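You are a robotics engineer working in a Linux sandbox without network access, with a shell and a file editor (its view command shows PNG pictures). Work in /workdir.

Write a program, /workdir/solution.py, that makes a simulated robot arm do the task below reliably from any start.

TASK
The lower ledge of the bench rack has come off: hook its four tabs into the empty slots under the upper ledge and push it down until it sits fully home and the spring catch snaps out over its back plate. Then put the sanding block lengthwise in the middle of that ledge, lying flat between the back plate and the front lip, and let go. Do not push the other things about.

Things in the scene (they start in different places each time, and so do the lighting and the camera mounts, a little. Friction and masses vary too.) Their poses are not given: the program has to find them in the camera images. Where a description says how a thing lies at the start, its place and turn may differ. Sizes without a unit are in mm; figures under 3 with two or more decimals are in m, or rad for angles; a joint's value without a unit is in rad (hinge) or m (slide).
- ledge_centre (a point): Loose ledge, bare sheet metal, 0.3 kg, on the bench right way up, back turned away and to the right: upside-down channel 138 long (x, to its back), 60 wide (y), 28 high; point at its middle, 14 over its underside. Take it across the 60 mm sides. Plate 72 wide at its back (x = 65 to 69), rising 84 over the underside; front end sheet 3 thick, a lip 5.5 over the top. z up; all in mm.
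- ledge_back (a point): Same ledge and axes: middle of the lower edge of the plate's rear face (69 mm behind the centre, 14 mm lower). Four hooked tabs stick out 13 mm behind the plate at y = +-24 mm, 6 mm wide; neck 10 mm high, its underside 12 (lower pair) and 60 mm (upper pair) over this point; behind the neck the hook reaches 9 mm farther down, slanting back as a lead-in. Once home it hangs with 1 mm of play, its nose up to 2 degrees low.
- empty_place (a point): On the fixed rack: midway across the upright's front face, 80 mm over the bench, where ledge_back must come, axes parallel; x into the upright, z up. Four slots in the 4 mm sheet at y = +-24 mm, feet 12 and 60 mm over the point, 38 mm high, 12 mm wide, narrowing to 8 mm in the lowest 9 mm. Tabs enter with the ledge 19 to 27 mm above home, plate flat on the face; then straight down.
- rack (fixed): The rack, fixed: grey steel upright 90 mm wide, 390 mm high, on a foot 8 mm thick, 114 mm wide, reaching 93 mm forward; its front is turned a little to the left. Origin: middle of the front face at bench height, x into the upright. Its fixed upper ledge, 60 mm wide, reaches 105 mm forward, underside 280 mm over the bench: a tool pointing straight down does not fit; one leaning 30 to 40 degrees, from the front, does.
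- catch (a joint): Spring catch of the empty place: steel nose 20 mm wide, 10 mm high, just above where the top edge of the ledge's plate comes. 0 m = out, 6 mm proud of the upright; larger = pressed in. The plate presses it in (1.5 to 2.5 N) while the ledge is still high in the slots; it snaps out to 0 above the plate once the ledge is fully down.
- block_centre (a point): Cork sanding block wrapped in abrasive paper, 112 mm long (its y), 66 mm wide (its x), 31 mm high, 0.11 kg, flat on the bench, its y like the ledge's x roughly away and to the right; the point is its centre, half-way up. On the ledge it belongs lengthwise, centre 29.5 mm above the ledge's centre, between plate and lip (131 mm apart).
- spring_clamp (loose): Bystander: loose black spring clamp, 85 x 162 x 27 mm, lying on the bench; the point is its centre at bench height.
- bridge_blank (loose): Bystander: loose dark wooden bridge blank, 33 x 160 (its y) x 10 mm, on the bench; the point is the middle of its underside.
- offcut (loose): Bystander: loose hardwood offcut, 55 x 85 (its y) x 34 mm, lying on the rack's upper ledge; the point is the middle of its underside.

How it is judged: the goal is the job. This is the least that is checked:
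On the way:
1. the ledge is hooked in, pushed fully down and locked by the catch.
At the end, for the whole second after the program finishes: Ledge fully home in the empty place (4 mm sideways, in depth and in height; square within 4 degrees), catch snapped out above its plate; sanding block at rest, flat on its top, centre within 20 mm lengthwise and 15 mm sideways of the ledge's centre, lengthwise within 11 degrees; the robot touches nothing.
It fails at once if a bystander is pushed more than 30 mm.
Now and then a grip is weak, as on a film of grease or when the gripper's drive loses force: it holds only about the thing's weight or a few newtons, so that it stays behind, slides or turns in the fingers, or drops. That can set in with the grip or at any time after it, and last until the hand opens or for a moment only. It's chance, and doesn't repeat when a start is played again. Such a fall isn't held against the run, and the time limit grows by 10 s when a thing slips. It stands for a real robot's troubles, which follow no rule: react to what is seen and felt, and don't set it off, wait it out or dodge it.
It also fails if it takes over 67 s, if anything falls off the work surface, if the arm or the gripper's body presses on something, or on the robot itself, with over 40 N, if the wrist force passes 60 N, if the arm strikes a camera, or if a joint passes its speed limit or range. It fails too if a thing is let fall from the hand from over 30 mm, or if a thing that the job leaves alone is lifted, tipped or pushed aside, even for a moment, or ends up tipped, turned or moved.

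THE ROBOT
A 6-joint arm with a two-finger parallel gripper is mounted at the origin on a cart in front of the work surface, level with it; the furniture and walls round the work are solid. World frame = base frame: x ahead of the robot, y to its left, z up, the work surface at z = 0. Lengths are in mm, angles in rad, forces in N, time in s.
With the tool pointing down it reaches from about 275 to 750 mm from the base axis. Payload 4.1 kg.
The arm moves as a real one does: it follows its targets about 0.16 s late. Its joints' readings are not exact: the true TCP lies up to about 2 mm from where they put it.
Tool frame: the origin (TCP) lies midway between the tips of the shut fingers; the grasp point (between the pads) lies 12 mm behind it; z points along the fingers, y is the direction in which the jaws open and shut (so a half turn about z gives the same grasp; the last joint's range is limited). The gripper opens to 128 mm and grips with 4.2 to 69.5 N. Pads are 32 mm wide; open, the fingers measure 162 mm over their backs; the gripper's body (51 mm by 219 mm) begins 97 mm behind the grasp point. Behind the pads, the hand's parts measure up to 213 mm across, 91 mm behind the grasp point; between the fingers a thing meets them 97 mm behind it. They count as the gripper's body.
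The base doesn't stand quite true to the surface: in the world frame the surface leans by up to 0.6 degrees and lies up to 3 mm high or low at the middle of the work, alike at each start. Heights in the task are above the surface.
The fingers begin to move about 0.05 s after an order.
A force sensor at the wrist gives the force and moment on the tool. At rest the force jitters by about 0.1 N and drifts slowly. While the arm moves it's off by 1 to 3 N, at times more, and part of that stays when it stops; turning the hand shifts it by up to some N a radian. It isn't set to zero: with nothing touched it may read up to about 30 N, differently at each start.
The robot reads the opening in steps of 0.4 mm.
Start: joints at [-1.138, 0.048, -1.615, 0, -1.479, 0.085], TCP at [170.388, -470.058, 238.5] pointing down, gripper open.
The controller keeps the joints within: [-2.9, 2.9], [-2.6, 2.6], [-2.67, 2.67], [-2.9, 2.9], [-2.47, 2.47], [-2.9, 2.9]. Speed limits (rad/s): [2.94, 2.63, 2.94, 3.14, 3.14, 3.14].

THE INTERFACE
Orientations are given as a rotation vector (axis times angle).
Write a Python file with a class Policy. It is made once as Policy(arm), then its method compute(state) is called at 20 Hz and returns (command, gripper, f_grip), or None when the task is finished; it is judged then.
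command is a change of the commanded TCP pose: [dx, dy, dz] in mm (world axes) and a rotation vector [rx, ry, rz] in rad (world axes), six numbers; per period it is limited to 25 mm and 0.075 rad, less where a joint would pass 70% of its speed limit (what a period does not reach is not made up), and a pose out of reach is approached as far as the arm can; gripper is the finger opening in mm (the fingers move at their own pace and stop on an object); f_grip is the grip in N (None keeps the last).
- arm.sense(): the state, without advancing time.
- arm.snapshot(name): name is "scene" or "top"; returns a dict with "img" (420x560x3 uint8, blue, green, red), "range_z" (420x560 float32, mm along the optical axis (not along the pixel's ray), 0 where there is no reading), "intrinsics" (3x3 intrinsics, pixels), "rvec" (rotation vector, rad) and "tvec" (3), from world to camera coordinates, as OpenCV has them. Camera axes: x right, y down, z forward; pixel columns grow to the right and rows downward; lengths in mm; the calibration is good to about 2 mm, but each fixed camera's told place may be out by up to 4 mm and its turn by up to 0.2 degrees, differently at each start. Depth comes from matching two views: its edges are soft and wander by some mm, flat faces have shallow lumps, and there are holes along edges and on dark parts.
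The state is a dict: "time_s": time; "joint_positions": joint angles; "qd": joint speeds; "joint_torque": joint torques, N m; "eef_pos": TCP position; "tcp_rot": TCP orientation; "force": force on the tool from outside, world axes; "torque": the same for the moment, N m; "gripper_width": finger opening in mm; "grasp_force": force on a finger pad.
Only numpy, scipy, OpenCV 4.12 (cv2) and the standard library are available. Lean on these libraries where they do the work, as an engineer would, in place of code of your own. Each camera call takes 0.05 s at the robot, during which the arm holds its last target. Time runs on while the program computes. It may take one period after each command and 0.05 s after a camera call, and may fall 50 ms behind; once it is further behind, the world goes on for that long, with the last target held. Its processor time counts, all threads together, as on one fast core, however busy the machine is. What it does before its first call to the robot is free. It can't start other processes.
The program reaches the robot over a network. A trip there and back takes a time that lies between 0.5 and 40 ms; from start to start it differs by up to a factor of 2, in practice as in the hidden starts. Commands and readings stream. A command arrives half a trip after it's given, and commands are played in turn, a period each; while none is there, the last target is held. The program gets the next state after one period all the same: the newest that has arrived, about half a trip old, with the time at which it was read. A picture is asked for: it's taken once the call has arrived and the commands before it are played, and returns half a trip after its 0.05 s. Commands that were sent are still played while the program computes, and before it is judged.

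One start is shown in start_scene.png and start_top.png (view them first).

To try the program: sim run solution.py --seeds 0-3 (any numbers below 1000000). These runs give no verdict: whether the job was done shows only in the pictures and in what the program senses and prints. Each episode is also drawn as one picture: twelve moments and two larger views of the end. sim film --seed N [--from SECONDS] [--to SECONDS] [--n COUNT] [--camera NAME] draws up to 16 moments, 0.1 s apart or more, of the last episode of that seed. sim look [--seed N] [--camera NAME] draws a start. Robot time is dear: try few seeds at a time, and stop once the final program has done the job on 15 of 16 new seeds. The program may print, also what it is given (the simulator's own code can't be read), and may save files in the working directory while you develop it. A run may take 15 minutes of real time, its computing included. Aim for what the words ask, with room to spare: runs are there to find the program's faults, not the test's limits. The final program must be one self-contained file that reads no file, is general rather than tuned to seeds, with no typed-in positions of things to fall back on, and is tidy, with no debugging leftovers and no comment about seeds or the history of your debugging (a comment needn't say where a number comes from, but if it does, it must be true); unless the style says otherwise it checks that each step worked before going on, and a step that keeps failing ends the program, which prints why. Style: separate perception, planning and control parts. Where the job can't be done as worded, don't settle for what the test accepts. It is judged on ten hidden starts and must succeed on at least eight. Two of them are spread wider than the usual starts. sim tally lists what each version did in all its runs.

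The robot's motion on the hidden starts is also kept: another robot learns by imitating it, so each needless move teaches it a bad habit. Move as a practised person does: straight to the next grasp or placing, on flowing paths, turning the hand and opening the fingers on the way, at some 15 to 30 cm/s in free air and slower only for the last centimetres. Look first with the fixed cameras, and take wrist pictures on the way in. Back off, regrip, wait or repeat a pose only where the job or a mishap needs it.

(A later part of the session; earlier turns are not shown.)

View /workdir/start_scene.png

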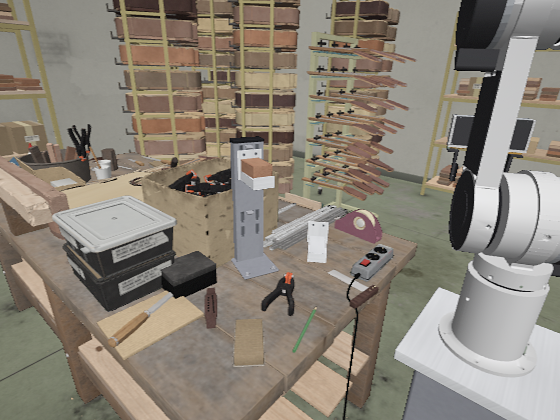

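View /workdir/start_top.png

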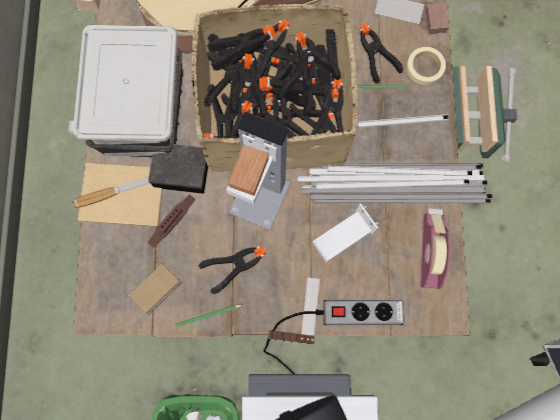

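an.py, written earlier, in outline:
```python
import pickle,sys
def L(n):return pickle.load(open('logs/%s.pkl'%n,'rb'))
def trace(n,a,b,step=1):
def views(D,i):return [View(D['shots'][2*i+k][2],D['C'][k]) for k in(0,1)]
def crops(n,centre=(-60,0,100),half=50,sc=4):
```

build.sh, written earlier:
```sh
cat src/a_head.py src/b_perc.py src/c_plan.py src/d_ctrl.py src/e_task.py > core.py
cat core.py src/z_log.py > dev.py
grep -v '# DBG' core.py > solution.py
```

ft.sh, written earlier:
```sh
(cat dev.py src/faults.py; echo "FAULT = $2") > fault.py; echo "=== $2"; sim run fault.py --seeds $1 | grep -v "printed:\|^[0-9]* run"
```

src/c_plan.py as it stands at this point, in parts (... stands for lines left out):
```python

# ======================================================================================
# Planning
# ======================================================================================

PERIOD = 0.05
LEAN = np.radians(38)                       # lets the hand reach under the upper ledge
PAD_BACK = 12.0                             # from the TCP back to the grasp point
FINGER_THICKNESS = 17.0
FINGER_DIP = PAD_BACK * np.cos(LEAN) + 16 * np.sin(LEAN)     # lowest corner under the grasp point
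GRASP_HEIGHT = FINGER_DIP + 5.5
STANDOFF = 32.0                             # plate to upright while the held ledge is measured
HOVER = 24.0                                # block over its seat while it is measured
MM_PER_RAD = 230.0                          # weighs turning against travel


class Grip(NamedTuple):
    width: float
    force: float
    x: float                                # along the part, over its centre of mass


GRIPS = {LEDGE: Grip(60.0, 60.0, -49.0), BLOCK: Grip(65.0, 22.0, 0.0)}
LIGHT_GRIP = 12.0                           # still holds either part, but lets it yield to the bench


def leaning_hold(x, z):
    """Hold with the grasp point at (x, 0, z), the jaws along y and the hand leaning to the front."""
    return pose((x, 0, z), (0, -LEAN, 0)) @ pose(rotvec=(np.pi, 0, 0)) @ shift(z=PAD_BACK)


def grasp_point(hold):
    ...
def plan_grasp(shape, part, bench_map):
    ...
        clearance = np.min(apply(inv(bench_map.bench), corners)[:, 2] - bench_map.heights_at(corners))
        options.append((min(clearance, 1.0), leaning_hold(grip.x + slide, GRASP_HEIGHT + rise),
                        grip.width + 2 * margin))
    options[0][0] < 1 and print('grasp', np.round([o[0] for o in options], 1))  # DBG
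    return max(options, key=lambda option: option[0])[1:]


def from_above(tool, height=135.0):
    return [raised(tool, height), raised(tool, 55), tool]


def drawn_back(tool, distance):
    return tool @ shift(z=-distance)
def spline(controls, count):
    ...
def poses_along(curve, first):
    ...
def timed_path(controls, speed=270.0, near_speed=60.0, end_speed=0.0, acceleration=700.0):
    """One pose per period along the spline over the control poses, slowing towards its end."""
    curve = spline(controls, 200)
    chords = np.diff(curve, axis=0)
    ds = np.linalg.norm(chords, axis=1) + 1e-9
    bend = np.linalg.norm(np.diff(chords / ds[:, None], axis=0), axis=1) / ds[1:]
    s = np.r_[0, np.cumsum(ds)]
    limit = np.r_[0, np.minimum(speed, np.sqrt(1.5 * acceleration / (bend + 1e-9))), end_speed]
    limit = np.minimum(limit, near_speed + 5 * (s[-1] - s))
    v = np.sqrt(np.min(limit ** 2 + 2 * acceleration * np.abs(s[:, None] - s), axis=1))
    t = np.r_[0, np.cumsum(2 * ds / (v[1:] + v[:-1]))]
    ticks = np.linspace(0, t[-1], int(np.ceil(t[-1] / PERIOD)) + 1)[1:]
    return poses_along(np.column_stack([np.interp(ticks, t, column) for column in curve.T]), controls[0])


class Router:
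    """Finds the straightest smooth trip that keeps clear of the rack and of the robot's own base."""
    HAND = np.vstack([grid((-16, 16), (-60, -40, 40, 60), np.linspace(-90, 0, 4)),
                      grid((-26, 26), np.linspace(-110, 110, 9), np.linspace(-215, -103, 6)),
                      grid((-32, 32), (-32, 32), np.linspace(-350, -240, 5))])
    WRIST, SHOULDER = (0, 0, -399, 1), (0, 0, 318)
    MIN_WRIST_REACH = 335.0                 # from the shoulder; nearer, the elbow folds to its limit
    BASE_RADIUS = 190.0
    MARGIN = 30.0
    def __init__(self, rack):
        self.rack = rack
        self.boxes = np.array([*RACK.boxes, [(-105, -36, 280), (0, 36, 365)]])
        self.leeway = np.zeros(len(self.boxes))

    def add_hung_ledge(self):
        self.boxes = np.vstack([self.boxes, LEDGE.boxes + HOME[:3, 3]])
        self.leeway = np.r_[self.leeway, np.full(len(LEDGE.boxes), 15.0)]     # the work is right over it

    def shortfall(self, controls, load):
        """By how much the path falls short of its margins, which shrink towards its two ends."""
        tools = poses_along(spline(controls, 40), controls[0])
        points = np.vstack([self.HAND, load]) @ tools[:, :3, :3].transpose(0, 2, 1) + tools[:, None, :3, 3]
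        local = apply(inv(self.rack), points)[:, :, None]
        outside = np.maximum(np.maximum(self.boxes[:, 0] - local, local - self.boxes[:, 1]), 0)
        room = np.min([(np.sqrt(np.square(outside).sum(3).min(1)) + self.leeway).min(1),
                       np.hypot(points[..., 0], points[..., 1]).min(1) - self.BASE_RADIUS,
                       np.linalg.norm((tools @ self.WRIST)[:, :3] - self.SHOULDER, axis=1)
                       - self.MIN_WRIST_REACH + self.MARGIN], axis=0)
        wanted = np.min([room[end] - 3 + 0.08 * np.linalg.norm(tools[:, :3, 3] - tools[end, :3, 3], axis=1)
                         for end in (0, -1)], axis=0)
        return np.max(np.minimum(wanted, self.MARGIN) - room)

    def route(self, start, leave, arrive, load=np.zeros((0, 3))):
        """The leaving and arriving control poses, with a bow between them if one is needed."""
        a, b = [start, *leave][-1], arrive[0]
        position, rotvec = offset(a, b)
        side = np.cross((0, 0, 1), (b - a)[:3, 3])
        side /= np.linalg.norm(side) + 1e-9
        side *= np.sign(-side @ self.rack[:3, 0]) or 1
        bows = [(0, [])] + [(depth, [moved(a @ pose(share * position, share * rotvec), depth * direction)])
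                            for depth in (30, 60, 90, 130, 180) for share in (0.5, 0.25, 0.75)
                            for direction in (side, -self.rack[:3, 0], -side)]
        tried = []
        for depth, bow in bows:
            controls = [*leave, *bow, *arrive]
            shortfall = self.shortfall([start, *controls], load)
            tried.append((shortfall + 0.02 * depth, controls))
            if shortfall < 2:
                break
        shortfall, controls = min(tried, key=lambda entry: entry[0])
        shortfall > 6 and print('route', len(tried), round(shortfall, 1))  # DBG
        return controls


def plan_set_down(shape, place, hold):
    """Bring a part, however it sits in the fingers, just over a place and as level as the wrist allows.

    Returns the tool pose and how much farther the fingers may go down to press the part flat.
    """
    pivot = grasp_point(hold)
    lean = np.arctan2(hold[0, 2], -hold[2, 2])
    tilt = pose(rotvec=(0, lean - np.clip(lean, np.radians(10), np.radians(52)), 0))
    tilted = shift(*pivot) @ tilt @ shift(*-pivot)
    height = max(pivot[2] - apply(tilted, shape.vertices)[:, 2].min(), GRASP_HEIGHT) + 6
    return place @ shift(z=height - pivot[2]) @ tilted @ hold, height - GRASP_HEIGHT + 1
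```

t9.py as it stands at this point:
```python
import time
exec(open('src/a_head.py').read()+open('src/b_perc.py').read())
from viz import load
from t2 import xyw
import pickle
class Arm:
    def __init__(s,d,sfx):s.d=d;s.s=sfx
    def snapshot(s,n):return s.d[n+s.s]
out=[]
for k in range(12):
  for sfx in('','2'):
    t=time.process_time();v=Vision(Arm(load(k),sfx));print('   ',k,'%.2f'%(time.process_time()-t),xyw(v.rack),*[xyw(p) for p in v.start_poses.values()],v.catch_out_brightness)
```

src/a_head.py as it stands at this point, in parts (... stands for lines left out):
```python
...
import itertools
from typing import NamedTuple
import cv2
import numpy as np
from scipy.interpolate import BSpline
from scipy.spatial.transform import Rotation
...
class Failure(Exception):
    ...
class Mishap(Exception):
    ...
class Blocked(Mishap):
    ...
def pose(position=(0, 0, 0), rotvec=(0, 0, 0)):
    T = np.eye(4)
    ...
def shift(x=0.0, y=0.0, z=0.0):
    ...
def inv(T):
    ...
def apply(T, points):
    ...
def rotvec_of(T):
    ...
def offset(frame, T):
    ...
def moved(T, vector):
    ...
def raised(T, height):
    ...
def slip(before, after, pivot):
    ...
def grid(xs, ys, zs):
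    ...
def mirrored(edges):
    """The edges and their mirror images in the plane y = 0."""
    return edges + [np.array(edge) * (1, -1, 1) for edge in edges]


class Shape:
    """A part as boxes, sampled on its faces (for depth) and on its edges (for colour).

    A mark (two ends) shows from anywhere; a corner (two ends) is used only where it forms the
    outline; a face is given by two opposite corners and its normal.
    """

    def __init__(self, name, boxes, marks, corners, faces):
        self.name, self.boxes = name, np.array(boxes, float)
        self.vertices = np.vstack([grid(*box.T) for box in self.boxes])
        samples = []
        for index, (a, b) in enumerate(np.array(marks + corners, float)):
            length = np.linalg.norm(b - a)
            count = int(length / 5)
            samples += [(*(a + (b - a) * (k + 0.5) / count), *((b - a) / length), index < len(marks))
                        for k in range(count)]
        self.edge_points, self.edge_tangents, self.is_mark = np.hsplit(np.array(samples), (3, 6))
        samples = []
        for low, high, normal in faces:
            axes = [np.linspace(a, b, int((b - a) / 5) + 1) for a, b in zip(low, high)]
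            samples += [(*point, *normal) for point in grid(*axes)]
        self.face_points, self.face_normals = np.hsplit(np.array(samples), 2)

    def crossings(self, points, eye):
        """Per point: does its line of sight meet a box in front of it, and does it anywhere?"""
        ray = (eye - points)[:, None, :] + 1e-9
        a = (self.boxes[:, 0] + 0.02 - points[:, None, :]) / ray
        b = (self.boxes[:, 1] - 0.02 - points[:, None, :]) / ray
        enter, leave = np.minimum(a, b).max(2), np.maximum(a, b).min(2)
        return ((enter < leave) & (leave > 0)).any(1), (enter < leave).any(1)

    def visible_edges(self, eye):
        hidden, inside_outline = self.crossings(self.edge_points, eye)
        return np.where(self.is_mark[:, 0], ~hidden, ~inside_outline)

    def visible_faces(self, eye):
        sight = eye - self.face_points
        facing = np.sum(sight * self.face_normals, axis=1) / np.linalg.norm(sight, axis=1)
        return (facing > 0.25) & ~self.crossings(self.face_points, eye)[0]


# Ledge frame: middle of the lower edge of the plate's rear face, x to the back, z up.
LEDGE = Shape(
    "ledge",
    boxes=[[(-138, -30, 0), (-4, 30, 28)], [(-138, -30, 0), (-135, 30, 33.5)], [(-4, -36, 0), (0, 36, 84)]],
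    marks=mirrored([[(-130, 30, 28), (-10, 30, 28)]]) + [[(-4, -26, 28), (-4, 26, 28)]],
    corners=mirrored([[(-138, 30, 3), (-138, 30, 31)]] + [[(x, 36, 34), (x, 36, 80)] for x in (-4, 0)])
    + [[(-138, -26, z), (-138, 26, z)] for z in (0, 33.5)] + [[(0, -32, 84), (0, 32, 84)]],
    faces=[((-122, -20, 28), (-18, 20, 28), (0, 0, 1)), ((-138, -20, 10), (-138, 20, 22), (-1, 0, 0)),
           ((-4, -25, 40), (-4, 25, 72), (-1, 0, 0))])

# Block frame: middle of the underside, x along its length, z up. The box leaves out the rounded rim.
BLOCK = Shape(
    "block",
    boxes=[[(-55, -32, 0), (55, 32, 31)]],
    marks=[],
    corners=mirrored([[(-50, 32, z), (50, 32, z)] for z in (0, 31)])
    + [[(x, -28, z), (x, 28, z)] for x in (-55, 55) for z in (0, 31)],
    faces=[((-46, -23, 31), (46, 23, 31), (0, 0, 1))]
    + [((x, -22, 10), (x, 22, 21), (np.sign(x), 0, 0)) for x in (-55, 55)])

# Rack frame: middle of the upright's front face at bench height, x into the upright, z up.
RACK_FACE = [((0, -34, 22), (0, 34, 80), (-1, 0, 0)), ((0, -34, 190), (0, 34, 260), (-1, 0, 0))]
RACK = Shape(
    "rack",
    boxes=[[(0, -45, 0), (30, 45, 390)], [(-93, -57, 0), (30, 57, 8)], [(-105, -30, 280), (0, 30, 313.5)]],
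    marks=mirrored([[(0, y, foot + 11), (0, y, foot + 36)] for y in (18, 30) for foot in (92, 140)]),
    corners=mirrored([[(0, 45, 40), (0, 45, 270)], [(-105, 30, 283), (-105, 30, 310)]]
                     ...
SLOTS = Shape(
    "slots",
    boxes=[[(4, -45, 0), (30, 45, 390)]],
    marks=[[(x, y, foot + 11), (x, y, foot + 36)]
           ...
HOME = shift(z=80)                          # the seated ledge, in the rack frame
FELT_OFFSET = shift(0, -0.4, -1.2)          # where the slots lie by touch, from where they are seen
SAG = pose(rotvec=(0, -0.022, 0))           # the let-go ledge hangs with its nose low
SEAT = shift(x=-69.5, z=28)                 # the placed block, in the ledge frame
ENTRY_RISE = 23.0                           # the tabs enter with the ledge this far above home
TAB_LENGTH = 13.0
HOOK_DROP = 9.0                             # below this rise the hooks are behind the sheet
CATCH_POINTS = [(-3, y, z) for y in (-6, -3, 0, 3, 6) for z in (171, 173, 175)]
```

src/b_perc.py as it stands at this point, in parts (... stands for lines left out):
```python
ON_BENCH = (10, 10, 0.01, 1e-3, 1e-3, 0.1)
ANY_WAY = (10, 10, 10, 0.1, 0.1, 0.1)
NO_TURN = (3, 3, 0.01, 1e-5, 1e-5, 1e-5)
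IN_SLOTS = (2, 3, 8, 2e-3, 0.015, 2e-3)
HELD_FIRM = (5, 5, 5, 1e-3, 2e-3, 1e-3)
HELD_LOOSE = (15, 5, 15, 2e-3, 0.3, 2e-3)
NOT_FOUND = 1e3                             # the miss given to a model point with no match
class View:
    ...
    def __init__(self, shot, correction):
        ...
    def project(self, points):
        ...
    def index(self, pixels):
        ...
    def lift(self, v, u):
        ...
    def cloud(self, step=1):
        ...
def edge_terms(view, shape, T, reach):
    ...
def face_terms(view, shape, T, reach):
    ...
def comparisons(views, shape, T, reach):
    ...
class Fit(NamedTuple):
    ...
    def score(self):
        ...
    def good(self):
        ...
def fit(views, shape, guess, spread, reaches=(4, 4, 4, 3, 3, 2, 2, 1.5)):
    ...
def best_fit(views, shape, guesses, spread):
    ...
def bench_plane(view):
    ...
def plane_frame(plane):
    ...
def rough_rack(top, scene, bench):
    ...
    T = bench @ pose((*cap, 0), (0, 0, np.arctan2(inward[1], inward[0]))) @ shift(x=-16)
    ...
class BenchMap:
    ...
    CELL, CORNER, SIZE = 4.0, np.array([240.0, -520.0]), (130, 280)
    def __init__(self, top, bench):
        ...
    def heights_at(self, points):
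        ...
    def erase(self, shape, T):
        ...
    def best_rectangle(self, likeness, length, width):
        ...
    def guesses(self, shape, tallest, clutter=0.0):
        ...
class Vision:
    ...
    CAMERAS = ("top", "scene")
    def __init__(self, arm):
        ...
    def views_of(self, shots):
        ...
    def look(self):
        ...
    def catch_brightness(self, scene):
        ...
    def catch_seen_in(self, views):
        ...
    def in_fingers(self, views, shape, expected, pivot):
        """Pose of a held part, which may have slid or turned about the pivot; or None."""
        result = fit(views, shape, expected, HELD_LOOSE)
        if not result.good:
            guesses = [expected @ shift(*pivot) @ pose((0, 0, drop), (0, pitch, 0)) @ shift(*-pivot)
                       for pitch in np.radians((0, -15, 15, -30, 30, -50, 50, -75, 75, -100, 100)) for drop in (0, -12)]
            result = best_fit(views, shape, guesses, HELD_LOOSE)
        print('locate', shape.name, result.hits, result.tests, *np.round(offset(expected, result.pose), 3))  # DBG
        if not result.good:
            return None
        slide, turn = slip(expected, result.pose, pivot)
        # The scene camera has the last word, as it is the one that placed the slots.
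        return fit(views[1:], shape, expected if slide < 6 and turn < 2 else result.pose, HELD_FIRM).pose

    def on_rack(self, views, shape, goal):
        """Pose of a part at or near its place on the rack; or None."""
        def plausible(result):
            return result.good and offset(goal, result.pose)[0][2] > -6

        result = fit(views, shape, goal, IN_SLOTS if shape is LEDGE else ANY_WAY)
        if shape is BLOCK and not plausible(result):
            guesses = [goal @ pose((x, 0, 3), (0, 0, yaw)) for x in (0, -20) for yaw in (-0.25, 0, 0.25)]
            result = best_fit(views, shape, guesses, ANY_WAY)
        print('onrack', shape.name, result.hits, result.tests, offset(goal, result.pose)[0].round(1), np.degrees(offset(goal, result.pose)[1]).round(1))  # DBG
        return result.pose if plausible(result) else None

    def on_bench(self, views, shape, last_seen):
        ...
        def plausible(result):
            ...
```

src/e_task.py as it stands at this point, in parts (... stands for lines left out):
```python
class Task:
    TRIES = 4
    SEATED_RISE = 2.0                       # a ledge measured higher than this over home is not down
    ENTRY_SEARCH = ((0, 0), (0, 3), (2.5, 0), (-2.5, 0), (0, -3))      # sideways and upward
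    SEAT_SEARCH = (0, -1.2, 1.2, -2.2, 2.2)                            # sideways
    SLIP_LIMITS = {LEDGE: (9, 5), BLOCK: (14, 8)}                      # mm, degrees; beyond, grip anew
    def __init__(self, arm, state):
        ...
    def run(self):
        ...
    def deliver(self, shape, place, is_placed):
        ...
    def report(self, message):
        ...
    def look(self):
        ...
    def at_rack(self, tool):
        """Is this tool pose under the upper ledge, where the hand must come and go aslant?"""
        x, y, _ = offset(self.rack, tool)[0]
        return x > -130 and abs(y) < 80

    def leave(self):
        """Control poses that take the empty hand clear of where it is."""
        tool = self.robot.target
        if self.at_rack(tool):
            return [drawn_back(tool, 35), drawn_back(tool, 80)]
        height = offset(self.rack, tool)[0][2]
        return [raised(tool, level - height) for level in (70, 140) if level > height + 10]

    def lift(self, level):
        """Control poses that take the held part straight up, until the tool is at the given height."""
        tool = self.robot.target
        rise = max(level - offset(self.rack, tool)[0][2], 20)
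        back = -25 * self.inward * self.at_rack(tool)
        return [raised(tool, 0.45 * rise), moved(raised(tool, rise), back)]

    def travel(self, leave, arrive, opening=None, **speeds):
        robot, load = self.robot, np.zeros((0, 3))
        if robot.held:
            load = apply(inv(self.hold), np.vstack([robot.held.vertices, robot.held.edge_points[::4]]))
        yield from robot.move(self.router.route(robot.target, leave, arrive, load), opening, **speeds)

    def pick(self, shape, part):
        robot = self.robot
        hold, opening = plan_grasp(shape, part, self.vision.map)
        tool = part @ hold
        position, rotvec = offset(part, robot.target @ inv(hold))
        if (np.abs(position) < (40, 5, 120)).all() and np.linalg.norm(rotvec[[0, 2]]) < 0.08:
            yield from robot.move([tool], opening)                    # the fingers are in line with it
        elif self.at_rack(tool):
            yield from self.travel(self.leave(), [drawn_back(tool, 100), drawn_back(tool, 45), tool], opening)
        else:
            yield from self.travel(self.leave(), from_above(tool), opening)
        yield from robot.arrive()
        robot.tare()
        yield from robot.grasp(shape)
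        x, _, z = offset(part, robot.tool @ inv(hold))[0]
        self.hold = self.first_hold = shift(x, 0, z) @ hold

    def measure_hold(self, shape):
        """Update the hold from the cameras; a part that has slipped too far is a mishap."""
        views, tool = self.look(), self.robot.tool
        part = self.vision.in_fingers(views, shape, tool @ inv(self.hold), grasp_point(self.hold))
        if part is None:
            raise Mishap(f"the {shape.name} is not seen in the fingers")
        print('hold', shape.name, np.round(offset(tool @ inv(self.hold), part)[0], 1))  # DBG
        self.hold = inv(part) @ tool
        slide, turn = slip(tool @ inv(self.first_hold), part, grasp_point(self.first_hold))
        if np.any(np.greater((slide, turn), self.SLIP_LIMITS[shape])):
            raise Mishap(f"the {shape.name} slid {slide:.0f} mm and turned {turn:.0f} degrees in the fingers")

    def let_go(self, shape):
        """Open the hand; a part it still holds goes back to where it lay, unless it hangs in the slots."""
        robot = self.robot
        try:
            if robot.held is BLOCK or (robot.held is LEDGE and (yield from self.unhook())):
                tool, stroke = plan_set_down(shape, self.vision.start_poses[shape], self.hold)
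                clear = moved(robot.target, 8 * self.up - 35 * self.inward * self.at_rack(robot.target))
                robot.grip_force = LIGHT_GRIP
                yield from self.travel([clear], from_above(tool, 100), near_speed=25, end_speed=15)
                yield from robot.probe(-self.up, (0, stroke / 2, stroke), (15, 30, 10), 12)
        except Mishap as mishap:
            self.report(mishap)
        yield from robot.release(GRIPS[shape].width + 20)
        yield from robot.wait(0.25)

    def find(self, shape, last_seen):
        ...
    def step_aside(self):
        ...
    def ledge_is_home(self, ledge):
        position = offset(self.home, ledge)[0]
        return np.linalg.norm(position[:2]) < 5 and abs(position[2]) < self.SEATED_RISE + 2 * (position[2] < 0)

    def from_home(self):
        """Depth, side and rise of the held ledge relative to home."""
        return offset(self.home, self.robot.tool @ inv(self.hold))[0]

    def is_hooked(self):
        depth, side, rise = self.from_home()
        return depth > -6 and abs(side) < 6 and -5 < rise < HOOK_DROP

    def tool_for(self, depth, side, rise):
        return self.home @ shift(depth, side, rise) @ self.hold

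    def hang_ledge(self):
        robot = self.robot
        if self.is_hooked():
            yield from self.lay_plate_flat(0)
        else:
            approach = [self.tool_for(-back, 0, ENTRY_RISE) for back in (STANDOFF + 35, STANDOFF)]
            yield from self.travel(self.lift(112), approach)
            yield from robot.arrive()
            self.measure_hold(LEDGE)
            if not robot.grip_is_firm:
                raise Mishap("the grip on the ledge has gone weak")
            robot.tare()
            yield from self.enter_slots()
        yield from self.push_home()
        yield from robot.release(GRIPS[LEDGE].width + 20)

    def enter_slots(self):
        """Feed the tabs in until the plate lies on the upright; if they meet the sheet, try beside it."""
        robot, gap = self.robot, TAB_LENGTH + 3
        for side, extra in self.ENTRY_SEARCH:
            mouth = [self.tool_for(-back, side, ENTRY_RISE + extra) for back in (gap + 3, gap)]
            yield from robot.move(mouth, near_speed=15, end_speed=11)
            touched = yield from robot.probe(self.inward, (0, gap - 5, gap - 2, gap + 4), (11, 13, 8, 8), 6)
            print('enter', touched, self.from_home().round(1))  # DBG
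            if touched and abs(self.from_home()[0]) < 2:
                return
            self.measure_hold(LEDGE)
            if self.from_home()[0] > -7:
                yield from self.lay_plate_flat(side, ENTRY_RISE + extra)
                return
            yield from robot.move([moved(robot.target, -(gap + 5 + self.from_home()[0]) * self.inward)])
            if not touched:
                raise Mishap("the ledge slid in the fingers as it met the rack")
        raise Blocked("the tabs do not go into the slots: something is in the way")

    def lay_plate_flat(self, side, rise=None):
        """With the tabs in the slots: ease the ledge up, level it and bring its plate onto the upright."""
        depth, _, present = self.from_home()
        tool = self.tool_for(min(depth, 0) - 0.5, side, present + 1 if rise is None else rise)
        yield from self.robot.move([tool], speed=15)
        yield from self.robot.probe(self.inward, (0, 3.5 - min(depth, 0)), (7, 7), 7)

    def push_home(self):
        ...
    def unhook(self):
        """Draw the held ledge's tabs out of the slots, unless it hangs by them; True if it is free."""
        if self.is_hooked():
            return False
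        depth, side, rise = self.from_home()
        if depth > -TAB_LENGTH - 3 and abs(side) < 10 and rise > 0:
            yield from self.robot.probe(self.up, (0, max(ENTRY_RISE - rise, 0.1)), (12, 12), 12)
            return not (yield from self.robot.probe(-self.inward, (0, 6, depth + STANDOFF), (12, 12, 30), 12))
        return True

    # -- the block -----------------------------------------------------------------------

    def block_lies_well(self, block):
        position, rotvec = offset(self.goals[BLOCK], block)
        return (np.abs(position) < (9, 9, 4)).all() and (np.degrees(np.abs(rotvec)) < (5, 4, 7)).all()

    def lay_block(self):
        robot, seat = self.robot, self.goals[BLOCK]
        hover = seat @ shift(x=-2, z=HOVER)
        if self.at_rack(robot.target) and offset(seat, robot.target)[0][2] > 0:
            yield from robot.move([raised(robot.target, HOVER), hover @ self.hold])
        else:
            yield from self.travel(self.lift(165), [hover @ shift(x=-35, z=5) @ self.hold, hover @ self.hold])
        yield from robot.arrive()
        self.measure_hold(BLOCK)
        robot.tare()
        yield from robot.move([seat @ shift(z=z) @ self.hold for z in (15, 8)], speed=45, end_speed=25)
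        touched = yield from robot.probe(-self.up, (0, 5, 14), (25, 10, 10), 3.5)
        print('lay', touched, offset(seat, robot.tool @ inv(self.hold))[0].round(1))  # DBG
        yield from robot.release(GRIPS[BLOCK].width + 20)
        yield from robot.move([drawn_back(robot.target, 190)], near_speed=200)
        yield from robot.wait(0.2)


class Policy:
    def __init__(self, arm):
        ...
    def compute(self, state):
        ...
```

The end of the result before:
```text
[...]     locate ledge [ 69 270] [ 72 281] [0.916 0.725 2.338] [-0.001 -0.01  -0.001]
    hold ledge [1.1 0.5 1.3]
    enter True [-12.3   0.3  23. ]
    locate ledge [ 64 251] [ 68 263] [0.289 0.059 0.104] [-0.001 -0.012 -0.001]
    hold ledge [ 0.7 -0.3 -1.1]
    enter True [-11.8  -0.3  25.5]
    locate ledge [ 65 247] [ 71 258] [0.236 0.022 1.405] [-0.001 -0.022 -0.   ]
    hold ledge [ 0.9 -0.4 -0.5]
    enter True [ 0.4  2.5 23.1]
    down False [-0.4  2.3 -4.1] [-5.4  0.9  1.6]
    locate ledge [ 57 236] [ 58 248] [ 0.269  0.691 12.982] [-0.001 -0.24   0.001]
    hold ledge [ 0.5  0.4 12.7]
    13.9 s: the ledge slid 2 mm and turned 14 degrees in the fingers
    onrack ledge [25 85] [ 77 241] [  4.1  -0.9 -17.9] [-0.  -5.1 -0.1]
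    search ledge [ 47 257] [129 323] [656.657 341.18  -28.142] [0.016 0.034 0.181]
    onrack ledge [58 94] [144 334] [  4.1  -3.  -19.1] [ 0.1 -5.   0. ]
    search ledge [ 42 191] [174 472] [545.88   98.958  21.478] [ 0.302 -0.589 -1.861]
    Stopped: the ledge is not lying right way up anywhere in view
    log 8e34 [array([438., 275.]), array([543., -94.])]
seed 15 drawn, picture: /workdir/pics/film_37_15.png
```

```bash
cd /workdir; sim film --seed 10 --from 14.5 --to 25.8 --n 16;  sim film --seed 10 --from 22 --to 25.8 --n 6 --camera top; python3 -c "
from an import *
crops('8e34')
D=L('8e34');D['shots']=D['shots'][6:];pickle.dump(D,open('logs/tmp.pkl','wb'));crops('tmp')"; python3 an.py 8e34 11.5 14.3 2
```

View /workdir/pics/film_34_10.png

View /workdir/pics/a.png

```text
picture: /workdir/pics/part_2_10.png
picture: /workdir/pics/part_3_10.png
11.57 [-0.3 -1.9 14.6] [ 0.6 -1.6 20.9] [ 0.1 -0.1 -0. ] [0. 0. 0.] [0. 0. 0.] 59.9 4 ledge
11.67 [-0.3 -1.9 12.2] [ 0.6 -1.5 18.8] [ 0.1 -0.1 -0. ] [ 3.   0.1 -0.4] [ 0.8 -4.8  0.6] 59.9 4 ledge
11.77 [-0.3 -1.9  9.8] [ 0.4 -1.7 15.9] [ 0.  -0.1 -0. ] [ 5.3  0.1 -0.8] [ 0.9 -7.8  0.5] 59.9 4 ledge
11.87 [-0.3 -1.9  7.9] [ 0.  -1.9 13. ] [-0. -0.  0.] [ 5.1  0.1 -1. ] [ 0.9 -7.7  0.6] 59.9 4 ledge
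11.97 [-0.3 -1.9  6.5] [-0.2 -1.9 10.4] [-0. -0.  0.] [ 4.6  0.  -0.8] [ 0.9 -7.8  0.6] 59.9 4 ledge
12.07 [-0.3 -1.9  5.5] [-0.4 -1.8  8.4] [-0. -0.  0.] [ 4.4  0.9 -1.2] [ 1.6 -7.9  1.5] 59.9 4 ledge
12.17 [-0.3 -1.9  4.7] [-0.4 -1.6  7. ] [-0. -0.  0.] [ 4.9  0.4 -1.1] [ 1.7 -7.8  1.5] 59.9 4 ledge
12.27 [-0.3 -1.9  3.9] [-0.4 -1.6  6.1] [ 0. -0.  0.] [ 5.1  1.  -0.8] [ 1.9 -8.   1.9] 59.9 4 ledge
12.37 [-0.3 -1.9  3.1] [-0.3 -1.6  5.3] [ 0. -0.  0.] [ 4.9  1.3 -0.6] [ 2.1 -8.1  2.3] 59.9 4 ledge
12.47 [-0.3 -1.9  2.3] [-0.2 -1.6  4.6] [ 0. -0.  0.] [ 5.1  1.5 -0.6] [ 2.5 -8.1  2.8] 59.9 4 ledge
12.57 [-0.3 -1.9  1.5] [-0.2 -1.6  3.8] [ 0. -0.  0.] [ 5.2  1.8 -0.4] [ 3.1 -8.2  3.5] 59.9 4 ledge
12.67 [-0.3 -1.9  0.7] [-0.2 -1.7  2.9] [ 0. -0.  0.] [ 5.4  1.9 -0.2] [  2.9 -10.1   3.4] 59.9 4 ledge
12.77 [-0.3 -1.9 -0.1] [-0.1 -1.8  2.1] [ 0. -0.  0.] [ 5.5  1.9 -0.2] [  2.6 -10.1   3.3] 59.9 4 ledge
12.87 [-0.3 -1.9 -0.9] [-0.2 -1.8  1.3] [ 0. -0.  0.] [ 5.7  2.  -0.2] [  2.8 -10.7   3.4] 59.9 4 ledge
12.97 [-0.3 -1.9 -1.7] [-0.2 -1.8  0.4] [ 0. -0.  0.] [4.2 1.4 0.6] [ 2.9 -8.8  3.3] 59.9 4 ledge
13.07 [-0.3 -1.9 -2.5] [-0.3 -1.9 -0.5] [ 0. -0. -0.] [2.9 1.6 1.1] [ 2.8 -6.9  3.2] 59.9 4 ledge
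13.17 [-0.3 -1.9 -3.3] [-0.5 -1.9 -1.4] [-0. -0.  0.] [2.3 1.4 0.8] [ 2.5 -5.   2.9] 59.9 4 ledge
13.27 [-0.3 -1.9 -4.1] [-0.5 -2.  -2.4] [-0. -0.  0.] [1.6 1.2 0.5] [ 2.6 -3.4  3.1] 59.9 4 ledge
13.37 [-0.3 -1.9 -4.9] [-0.5 -2.  -3.2] [-0. -0. -0.] [0.4 1.  0.4] [ 2.3 -2.   2.7] 59.9 4 ledge
13.47 [-0.3 -1.9 -5.3] [-0.5 -2.  -3.9] [-0. -0. -0.] [-0.2  1.   0.3] [ 2.  -1.   2.4] 59.9 4 ledge
13.57 [-0.3 -1.9 -5.3] [-0.4 -2.1 -4.7] [-0. -0. -0.] [-0.2  0.9  0.1] [ 2.1 -1.1  2.5] 59.9 4 ledge
13.67 [-0.3 -1.9 -5.3] [-0.4 -2.1 -5.3] [-0. -0. -0.] [-0.3  1.3  0.2] [ 2.6 -1.2  2.7] 59.9 4 ledge
13.91 [ 0.2 -1.5  7.4] [ 0.1 -1.7  7.3] [ -0.1 -13.7   0. ] [-1.   0.8  0.3] [2.1 0.1 2.5] 59.9 4 None
14.01 [ 0.2 -1.5  7.4] [ 0.5 -1.7  7.7] [ -0.1 -13.8   0. ] [4.8 0.5 1.3] [  1.  -11.2   0.7] 69.9 0 None
14.11 [ 0.2 -1.5  7.4] [ 0.7 -1.9  7.7] [ -0.1 -13.8   0. ] [4.8 0.3 1.2] [  0.9 -11.1   0.7] 78.8 0 None
14.21 [ 0.2 -1.5  7.4] [ 0.7 -1.9  7.7] [ -0.1 -13.8   0. ] [4.8 0.2 1. ] [  0.9 -11.    0.7] 79.9 0 None
```

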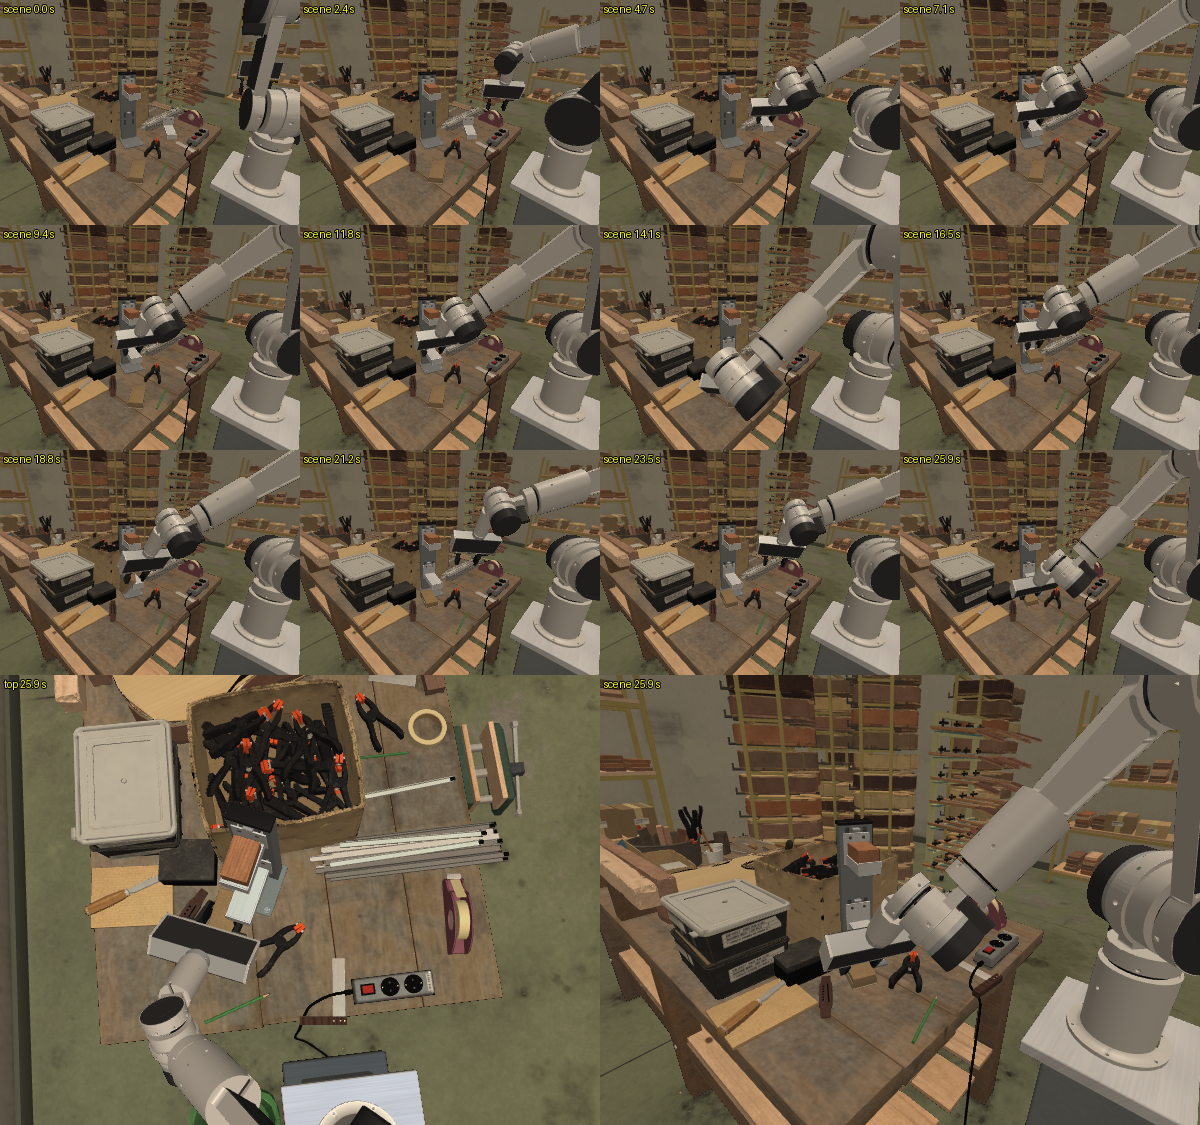

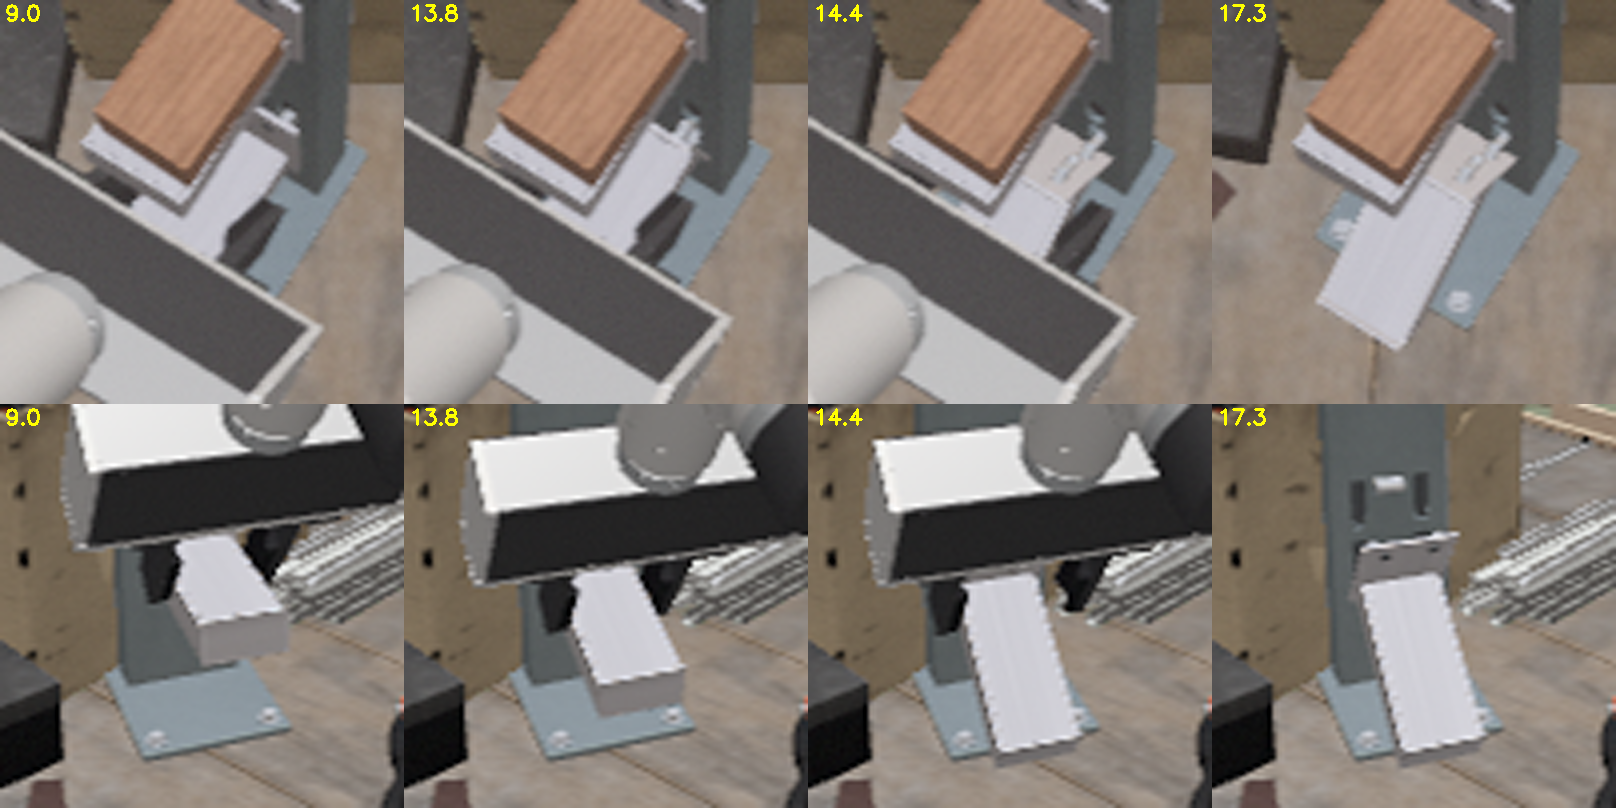

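```bash
cd /workdir; python3 - <<'E'
s=open('src/c_plan.py').read()
a=s.index('def leaning_hold');b=s.index('def from_above')
s=s[:a]+'''def leaning_hold(x, z, lean):
    """Hold with the grasp point at (x, 0, z), the jaws along y and the hand leaning to the front."""
    return pose((x, 0, z), (0, -lean, 0)) @ pose(rotvec=(np.pi, 0, 0)) @ shift(z=PAD_BACK)


def grasp_point(hold):
    return apply(hold, (0, 0, -PAD_BACK))


def lean_of(hold):
    return np.arctan2(hold[0, 2], -hold[2, 2])


def plan_grasp(shape, part, bench_map, router):
    """The hold and finger opening, nearest to the preferred ones, that clear the part's neighbours."""
    grip, options = GRIPS[shape], []
    nose_down = np.arcsin(part[2, 0])
    for slide, lean, rise, margin in itertools.product(grip.slides, (LEAN, MAX_LEAN), (0, 6), (9.0, 6.0)):
        hold = leaning_hold(grip.x + slide, GRASP_HEIGHT + rise, min(lean, MAX_LEAN - nose_down))
        across = grip.width / 2 + margin + np.linspace(0, FINGER_THICKNESS + 1, 5)
        across = np.r_[across, -across]
        tips = apply(part @ hold, np.vstack([grid(np.linspace(-16, 16, 6), across, [0]),
                                             grid([-16], across, (-7, -14, -21))]))
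        room = min(np.min(apply(inv(bench_map.bench), tips)[:, 2] - bench_map.heights_at(tips)) - 1,
                   router.gaps(np.array([drawn_back(part @ hold, d) for d in (0, 30)]))[:, 1:].min() - 8)
        options.append((room, hold, grip.width + 2 * margin))
        if room >= 0:
            break
    len(options) > 1 and print('grasp', np.round([o[0] for o in options], 1))  # DBG
    room, hold, opening = max(options, key=lambda option: option[0])
    if room < -5:
        raise Failure(f"there is no room for the fingers at the {shape.name}")
    return hold, opening


def plan_lift(rack, shape, tool, hold, level):
    """Control poses that take a held part up to a level, first drawing it out from under the rack."""
    x, y, _ = apply(inv(rack) @ tool @ inv(hold), shape.vertices).T
    clear_x = -STANDOFF if shape is LEDGE else LEDGE.vertices[:, 0].min() - 14
    back = -rack[:3, 0] * max(x.max() - clear_x, 0) * (y.min() < 48 and y.max() > -48)
    rise = max(level - offset(rack, tool)[0][2], 15)
    if np.linalg.norm(back) < 3:
        return [raised(tool, 0.45 * rise), raised(tool, rise)]
    return [moved(raised(tool, min(up, rise)), share * back) for up, share in ((25, 0.4), (40, 1), (rise, 1))]


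'''+s[b:]
s=s.replace("""over its centre of mass
""","""over its centre of mass
    slides: tuple                           # other places along the part, best first
""")
s=s.replace("GRIPS = {LEDGE: Grip(60.0, 60.0, -49.0), BLOCK: Grip(65.0, 22.0, 0.0)}","GRIPS = {LEDGE: Grip(60.0, 60.0, -49.0, (0, -8, 8, -16, -30)),\n         BLOCK: Grip(65.0, 22.0, 0.0, (0, -10, 10, -20, -30, -42))}")
s=s.replace("PAD_BACK = 12","MAX_LEAN = np.radians(52)\nPAD_BACK = 12")
s=s.replace("lean = np.arctan2(hold[0, 2], -hold[2, 2])\n    tilt","lean = lean_of(hold)\n    tilt").replace("np.radians(10), np.radians(52))","np.radians(10), MAX_LEAN)")
s=s.replace("np.linspace(-90, 0, 4)","np.linspace(-90, 0, 6)")
s=s.replace("np.array([*RACK.boxes, [(-105, -36, 280), (0, 36, 365)]])","np.array([*RACK.boxes, [(-105, -36, 280), (0, 36, 365)]])     # the foot comes first")
a=s.index("    def shortfall");b=s.index("                       np.linalg.norm((tools @ self.WRIST)")
s=s[:a]+'''    def gaps(self, tools, load=NO_LOAD):
        """Distance of the hand and its load from each box, for each tool pose."""
        local = inv(self.rack) @ tools
        points = np.vstack([self.HAND, load]) @ local[:, :3, :3].transpose(0, 2, 1) + local[:, None, :3, 3]
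        points = points[:, :, None]
        outside = np.maximum(np.maximum(self.boxes[:, 0] - points, points - self.boxes[:, 1]), 0)
        return np.sqrt(np.square(outside).sum(3).min(1))

    def shortfall(self, controls, load):
        """By how much the path falls short of its margins, which shrink towards its two ends."""
        tools = poses_along(spline(controls, 40), controls[0])
        hand = self.HAND @ tools[:, :2, :3].transpose(0, 2, 1) + tools[:, None, :2, 3]
        room = np.min([(self.gaps(tools, load) + self.leeway).min(1),
                       np.linalg.norm(hand, axis=2).min(1) - self.BASE_RADIUS,
'''+s[b:]
s=s.replace("load=np.zeros((0, 3))","load=NO_LOAD").replace("\n\n\nclass Grip","\nNO_LOAD = np.zeros((0, 3))\n\n\nclass Grip")
open('src/c_plan.py','w').write(s)

s=open('src/a_head.py').read()
s=s.replace("[[(0, -45, 0), (30, 45, 390)], [(-93, -57, 0), (30, 57, 8)],","[[(-93, -57, 0), (30, 57, 8)], [(0, -45, 0), (30, 45, 390)],")
s=s.replace('''def slip(''','''def pitched(T, pivot, angle):
    """T turned about its y axis through a pivot; a negative angle lowers a part's nose."""
    return T @ pose(pivot, (0, angle, 0)) @ shift(*-np.array(pivot))


def slip(''')
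open('src/a_head.py','w').write(s)

s=open('src/b_perc.py').read()
s=s.replace("""guesses = [expected @ shift(*pivot) @ pose((0, 0, drop), (0, pitch, 0)) @ shift(*-pivot)
                       for pitch in np.radians((0, -15, 15, -30, 30, -50, 50, -75, 75, -100, 100)) for drop in (0, -12)]""","""guesses = [raised(pitched(expected, pivot, angle), drop) for drop in (0, -12)
                       for angle in np.radians((0, -15, 15, -30, 30, -50, 50, -75, 75, -100, 100))]""")
s=s.replace("""        if shape is BLOCK and not plausible(result):
""","""        if not plausible(result) and shape is LEDGE:            # it may hang by its lower tabs alone
            guesses = [pitched(goal, (0, 0, 12), angle) for angle in np.radians((-22, -36))]
            result = best_fit(views, shape, guesses, ANY_WAY)
        elif not plausible(result):
""").replace("offset(goal, result.pose)[0][2] > -6","offset(goal, result.pose)[0][2] > -7")
open('src/b_perc.py','w').write(s)

s=open('src/c_plan.py').read()
s=s.replace('''    tilt = pose(rotvec=(0, lean - np.clip(lean, np.radians(10), MAX_LEAN), 0))
    tilted = shift(*pivot) @ tilt @ shift(*-pivot)
''','''    tilted = pitched(np.eye(4), pivot, lean - np.clip(lean, np.radians(10), MAX_LEAN))
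''')
open('src/c_plan.py','w').write(s)

s=open('src/e_task.py').read()
s=s.replace("TRIES = 4","TRIES = 5").replace("return x > -130 and abs(y) < 80","return x > -170 and abs(y) < 120")
s=s.replace('"""Is this tool pose under the upper ledge, where','"""Is this tool pose under the rack\'s ledges, where')
a=s.index("    def lift(self");b=s.index("    def travel")
s=s[:a]+'''    def lift(self, level):
        return plan_lift(self.rack, self.robot.held, self.robot.target, self.hold, level)

'''+s[b:]
s=s.replace("self.robot, np.zeros((0, 3))","self.robot, NO_LOAD").replace("part, self.vision.map)","part, self.vision.map, self.router)")
s=s.replace("""shift(x, 0, z) @ hold
""","""shift(x, 0, z) @ hold
        if lean_of(hold) < LEAN - np.radians(5):
            raise Mishap(f"the {shape.name} lay too much aslant and has to be laid flat first")
""")
s=s.replace('''cameras; a part that has slipped too far is a mishap."""''','''cameras."""''')
s=s.replace('''        slide, turn = slip(tool @ inv(self.first_hold), part, grasp_point(self.first_hold))
''','''
    def check_hold(self, shape):
        """Update the hold; a part that has slipped too far is a mishap."""
        self.measure_hold(shape)
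        slide, turn = slip(inv(self.first_hold), inv(self.hold), grasp_point(self.first_hold))
''')
s=s.replace("self.measure_hold(LEDGE)","self.check_hold(LEDGE)").replace("self.measure_hold(BLOCK)","self.check_hold(BLOCK)")
s=s.replace('''                clear = moved(robot.target, 8 * self.up - 35 * self.inward * self.at_rack(robot.target))
''','').replace("self.travel([clear], from_above","self.travel(self.lift(112), from_above")
a=s.index("    def is_hooked");b=s.index("    def tool_for")
s=s[:a]+'''    def is_in_slots(self):
        depth, side, rise = self.from_home()
        return depth > -TAB_LENGTH - 3 and abs(side) < 8 and rise > -10

    def is_hooked(self):
        """Are the held ledge's upper hooks behind the sheet, so that it can be let go?"""
        upper_depth = apply(inv(self.home) @ self.robot.tool @ inv(self.hold), (0, 0, 55))[0]
        return self.is_in_slots() and upper_depth > -6 and self.from_home()[2] < HOOK_DROP

'''+s[b:]
s=s.replace('''            yield from self.lay_plate_flat(0)
        else:''','''            yield from self.lay_plate_flat(0)
        elif self.is_in_slots():
            raise Mishap("the ledge hangs by its lower tabs alone")
        else:''')
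s=s.replace('''        yield from self.robot.probe(self.inward, (0, 3.5 - min(depth, 0)), (7, 7), 7)
''','''        if not (yield from self.robot.probe(self.inward, (0, 4.5 - min(depth, 0)), (7, 7), 7)):
            raise Mishap("the grip is too weak to press the plate onto the upright")
''')
a=s.index("        if self.is_hooked():\n            return False");b=s.index("    # -- the block")
s=s[:a]+'''        if not self.is_in_slots():
            return True
        for _ in range(3):
            self.measure_hold(LEDGE)
            if self.is_hooked():
                return False
            depth, _, rise = self.from_home()
            if rise > HOOK_DROP + 5:
                break
            yield from self.robot.probe(self.up, (0, ENTRY_RISE - 4 - rise), (14, 14), 12)
        marks = (0, 6, max(depth + STANDOFF, 7))
        return not (yield from self.robot.probe(-self.inward, marks, (12, 12, 30), 12))

'''+s[b:]
open('src/e_task.py','w').write(s)
E
sh build.sh; sh ft.sh 10 "drop('block',1.25)"; sh ft.sh 15 "both(misaim(-1.6),weak('ledge',3.8,7))"; sh ft.sh 16 "drop('ledge',4.0)"; sh ft.sh 17 "weak('ledge',2.6,6)"
```

```text
=== drop('block',1.25)
seed 10: ran (24.59 s, 0.76 s of it while the program computed)
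  peaks (forces smoothed over 0.04 s; joint_speed as a share of its limit): {'wrist_N': 29.19, 'joint_speed': 0.39}
    locate ledge [ 63 240] [ 63 251] [ 0.465  3.003 -0.532] [-0.001  0.014 -0.001]
    hold ledge [1.4 2.8 0.3]
    enter True [ 1.6 -0.  23.1]
    down True [ 1.3 -0.1  1.8] [-21.2  -5.6  19.4]
    onrack ledge [ 69 232] [ 69 242] [-0.4 -0.1  1.3] [-0.  -0.3  0. ]
    locate block [24  0] [47  3] [-27.364   2.289  18.312] [0.    1.896 0.   ]
    14.6 s: the block is not seen in the fingers
    14.9 s: the block slipped out of the fingers
    onrack block [ 26 209] [ 48 246] [ 10.   -5.8 -29.4] [ 2.5 -1.2 14.3]
    search block [ 65 218] [ 70 220] [437.907 332.887   0.451] [-1.000e-03 -1.500e-02 -1.293e+00]
    15.8 s: the block is not in its place
    locate block [ 41 187] [ 41 205] [5.08  2.449 1.226] [ 0.    -0.023  0.001]
    hold block [4.3 1.7 0.2]
    lay True [0.3 0.4 2.3]
    onrack block [ 80 303] [ 97 315] [0.3 1.5 1.5] [ 0.6 -1.6  0.3]
    catch None 191.66667
    log 43fa [array([ 563., -115.]), array([415., 331.])]
seed 10 drawn, picture: /workdir/pics/film_38_10.png
=== both(misaim(-1.6),weak('ledge',3.8,7))
seed 15: ran (35.12 s, 0.86 s of it while the program computed)
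  peaks (forces smoothed over 0.04 s; joint_speed as a share of its limit): {'wrist_N': 25.54, 'joint_speed': 0.36}
    locate ledge [ 68 263] [ 71 277] [1.413 0.378 2.141] [-0.001 -0.014 -0.001]
    hold ledge [ 1.8 -0.   0.6]
    enter True [ 0.4 -0.1 23. ]
    down False [-0.5 -0.3 -4. ] [-4.7  1.   1.9]
    locate ledge [ 55 239] [ 56 250] [ 0.933  0.329 12.675] [-0.001 -0.269  0.001]
    hold ledge [ 1.2  0.1 12.5]
    11.3 s: the ledge slid 3 mm and turned 15 degrees in the fingers
    locate ledge [ 55 237] [ 56 253] [-0.452  0.28  -0.319] [-0.001  0.007  0.   ]
    hold ledge [-0.1  0.   0.1]
    locate ledge [ 59 241] [ 60 251] [-0.716  0.197 -0.811] [-0.001  0.016  0.   ]
    hold ledge [ 0.1 -0.   0.1]
    onrack ledge [18 72] [ 66 192] [ 36.5  -7.9 -27.6] [  1.2 -36.   -8.1]
    search ledge [ 94 291] [ 94 303] [4.37945e+02 2.77360e+02 1.59000e-01] [-0.007  0.005 -0.827]
    17.5 s: the ledge is not in its place
    locate ledge [ 66 264] [ 68 275] [1.103 0.518 0.816] [-0.001 -0.003 -0.001]
    hold ledge [1.8 0.1 0. ]
    enter True [ 0.   0.1 22.8]
    down True [-0.   0.7 -0.5] [-20.3   1.3  18.2]
    onrack ledge [ 72 254] [ 72 259] [-0.7 -0.4  0.5] [-0.1 -0.1  0. ]
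    locate block [ 49 229] [ 52 245] [1.521 0.619 0.137] [0.001 0.009 0.001]
    hold block [2.3 0.4 0.1]
    lay True [0.3 0.3 0. ]
    onrack block [ 77 311] [ 91 323] [-0.1 -0.1  0.4] [-1.3  1.8  1.8]
    catch None 202.68889
    log 8e34 [array([438., 275.]), array([543., -94.])]
seed 15 drawn, picture: /workdir/pics/film_39_15.png
=== drop('ledge',4.0)
seed 16: ran (38.37 s, 1.49 s of it while the program computed)
  peaks (forces smoothed over 0.04 s; joint_speed as a share of its limit): {'wrist_N': 29.11, 'joint_speed': 0.42}
    locate ledge [ 64 281] [ 67 291] [ 0.147 -0.473 -0.984] [0.    0.007 0.   ]
    hold ledge [-0.1 -0.5 -0.5]
    enter True [-1.2  0.2 23.6]
    down True [-0.7  0.2 18.5] [-9.  -3.3 27.7]
    locate ledge [ 40 306] [ 77 317] [ -4.45   -5.324 -15.267] [-0.    -0.635  0.005]
    8.1 s: the ledge is not seen in the fingers
    locate ledge [ 21 224] [ 44 236] [ 4.106 -4.832 -7.293] [ 0.    -0.661  0.003]
    8.5 s: the ledge is not seen in the fingers
    onrack ledge [ 81 311] [ 83 321] [-7.6  0.5  4.5] [  2.2 -36.3   6.4]
    9.3 s: the ledge is not in its place
    11.1 s: the ledge lay too much aslant and has to be laid flat first
    locate ledge [ 45 182] [ 53 202] [2.556 0.943 2.63 ] [ 0.    -0.027 -0.   ]
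    hold ledge [ 0.7  1.  -0.3]
    locate ledge [ 51 224] [ 57 237] [ 0.102 -0.224  0.455] [ 0.    -0.004 -0.   ]
    hold ledge [ 0.2 -0.  -0.7]
    onrack ledge [ 33 124] [127 413] [ 39.8 -14.6 -22.5] [ -5.2 -36.4  -6.6]
    search ledge [ 42 149] [101 271] [ 463.522 -190.578   -3.833] [ 0.081  0.213 -2.786]
    onrack ledge [ 34 132] [126 421] [ 39.5 -13.7 -22.8] [ -4.6 -36.   -5.7]
    search ledge [166 465] [179 482] [ 5.18902e+02 -1.94897e+02 -3.26000e-01] [-0.009 -0.003 -0.991]
    20.9 s: the ledge is not in its place
    locate ledge [ 72 280] [ 74 296] [-2.688 -0.362  0.94 ] [-0.     0.004  0.   ]
    hold ledge [-1.2 -0.2  1.1]
    enter True [-0.4  0.2 22.9]
    down True [-0.5  0.2  0.4] [-18.1  -3.   18.4]
    onrack ledge [ 72 252] [ 74 264] [ 0.4 -0.1  0.3] [-0.  -0.1 -0. ]
    locate block [ 47 226] [ 49 242] [-1.014 -0.618  2.342] [-0.001  0.01  -0.001]
    hold block [-0.2 -0.5  2. ]
    lay True [0.1 0.2 1.3]
    onrack block [ 88 317] [100 329] [-2.2 -1.6  0.5] [-2.9  1.  -0.4]
    catch 200.57777 202.26666
    log d008 [array([ 519., -193.]), array([470., 288.])]
seed 16 drawn, picture: /workdir/pics/film_40_16.png
=== weak('ledge',2.6,6)
seed 17: ran (22.92 s, 0.45 s of it while the program computed)
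  peaks (forces smoothed over 0.04 s; joint_speed as a share of its limit): {'wrist_N': 25.26, 'joint_speed': 0.36}
    locate ledge [ 64 265] [ 70 280] [0.707 3.576 1.113] [-0.    -0.017  0.001]
    hold ledge [ 2.7  2.8 -0.8]
    enter True [ 0.3 -0.  23.1]
    down True [ 0.3  0.1 11. ] [-1.7 -3.5 11.5]
    locate ledge [ 58 239] [ 64 251] [-0.489  0.097 -2.669] [-0.001 -0.095  0.001]
    hold ledge [ 0.7 -0.1 -2.8]
    8.7 s: the ledge slid 8 mm and turned 5 degrees in the fingers
    locate ledge [ 55 237] [ 63 248] [-1.344  0.351 -0.383] [-0.     0.008 -0.001]
    hold ledge [-0.3 -0.  -0.2]
    onrack ledge [ 71 249] [ 80 256] [-0.7  0.8  4.7] [-0.1 -1.7  0. ]
    9.4 s: the ledge is not in its place
    down True [-1.2 -1.2  4.9] [-17.9 -10.3  15.5]
    locate ledge [ 52 229] [ 59 237] [1.639 3.439 1.854] [-0.    -0.035  0.   ]
    hold ledge [2.4 2.9 1.4]
    down True [ 0.8 -0.8  0.5] [-4.  -0.3 11.9]
    onrack ledge [ 67 249] [ 72 260] [-0.8 -0.2  0. ] [-0.   0.4  0.1]
    locate block [ 46 211] [ 48 233] [3.452 3.745 2.297] [-0.001 -0.015 -0.001]
    hold block [4.1 4.  1.7]
    lay True [0.4 0.5 1.5]
    onrack block [ 91 314] [ 98 325] [-2.2 -0.   0.6] [-1.   1.5  0.3]
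    catch 190.46666 191.82222
    log 624b [array([ 546., -162.]), array([440., 301.])]
seed 17 drawn, picture: /workdir/pics/film_41_17.png
```

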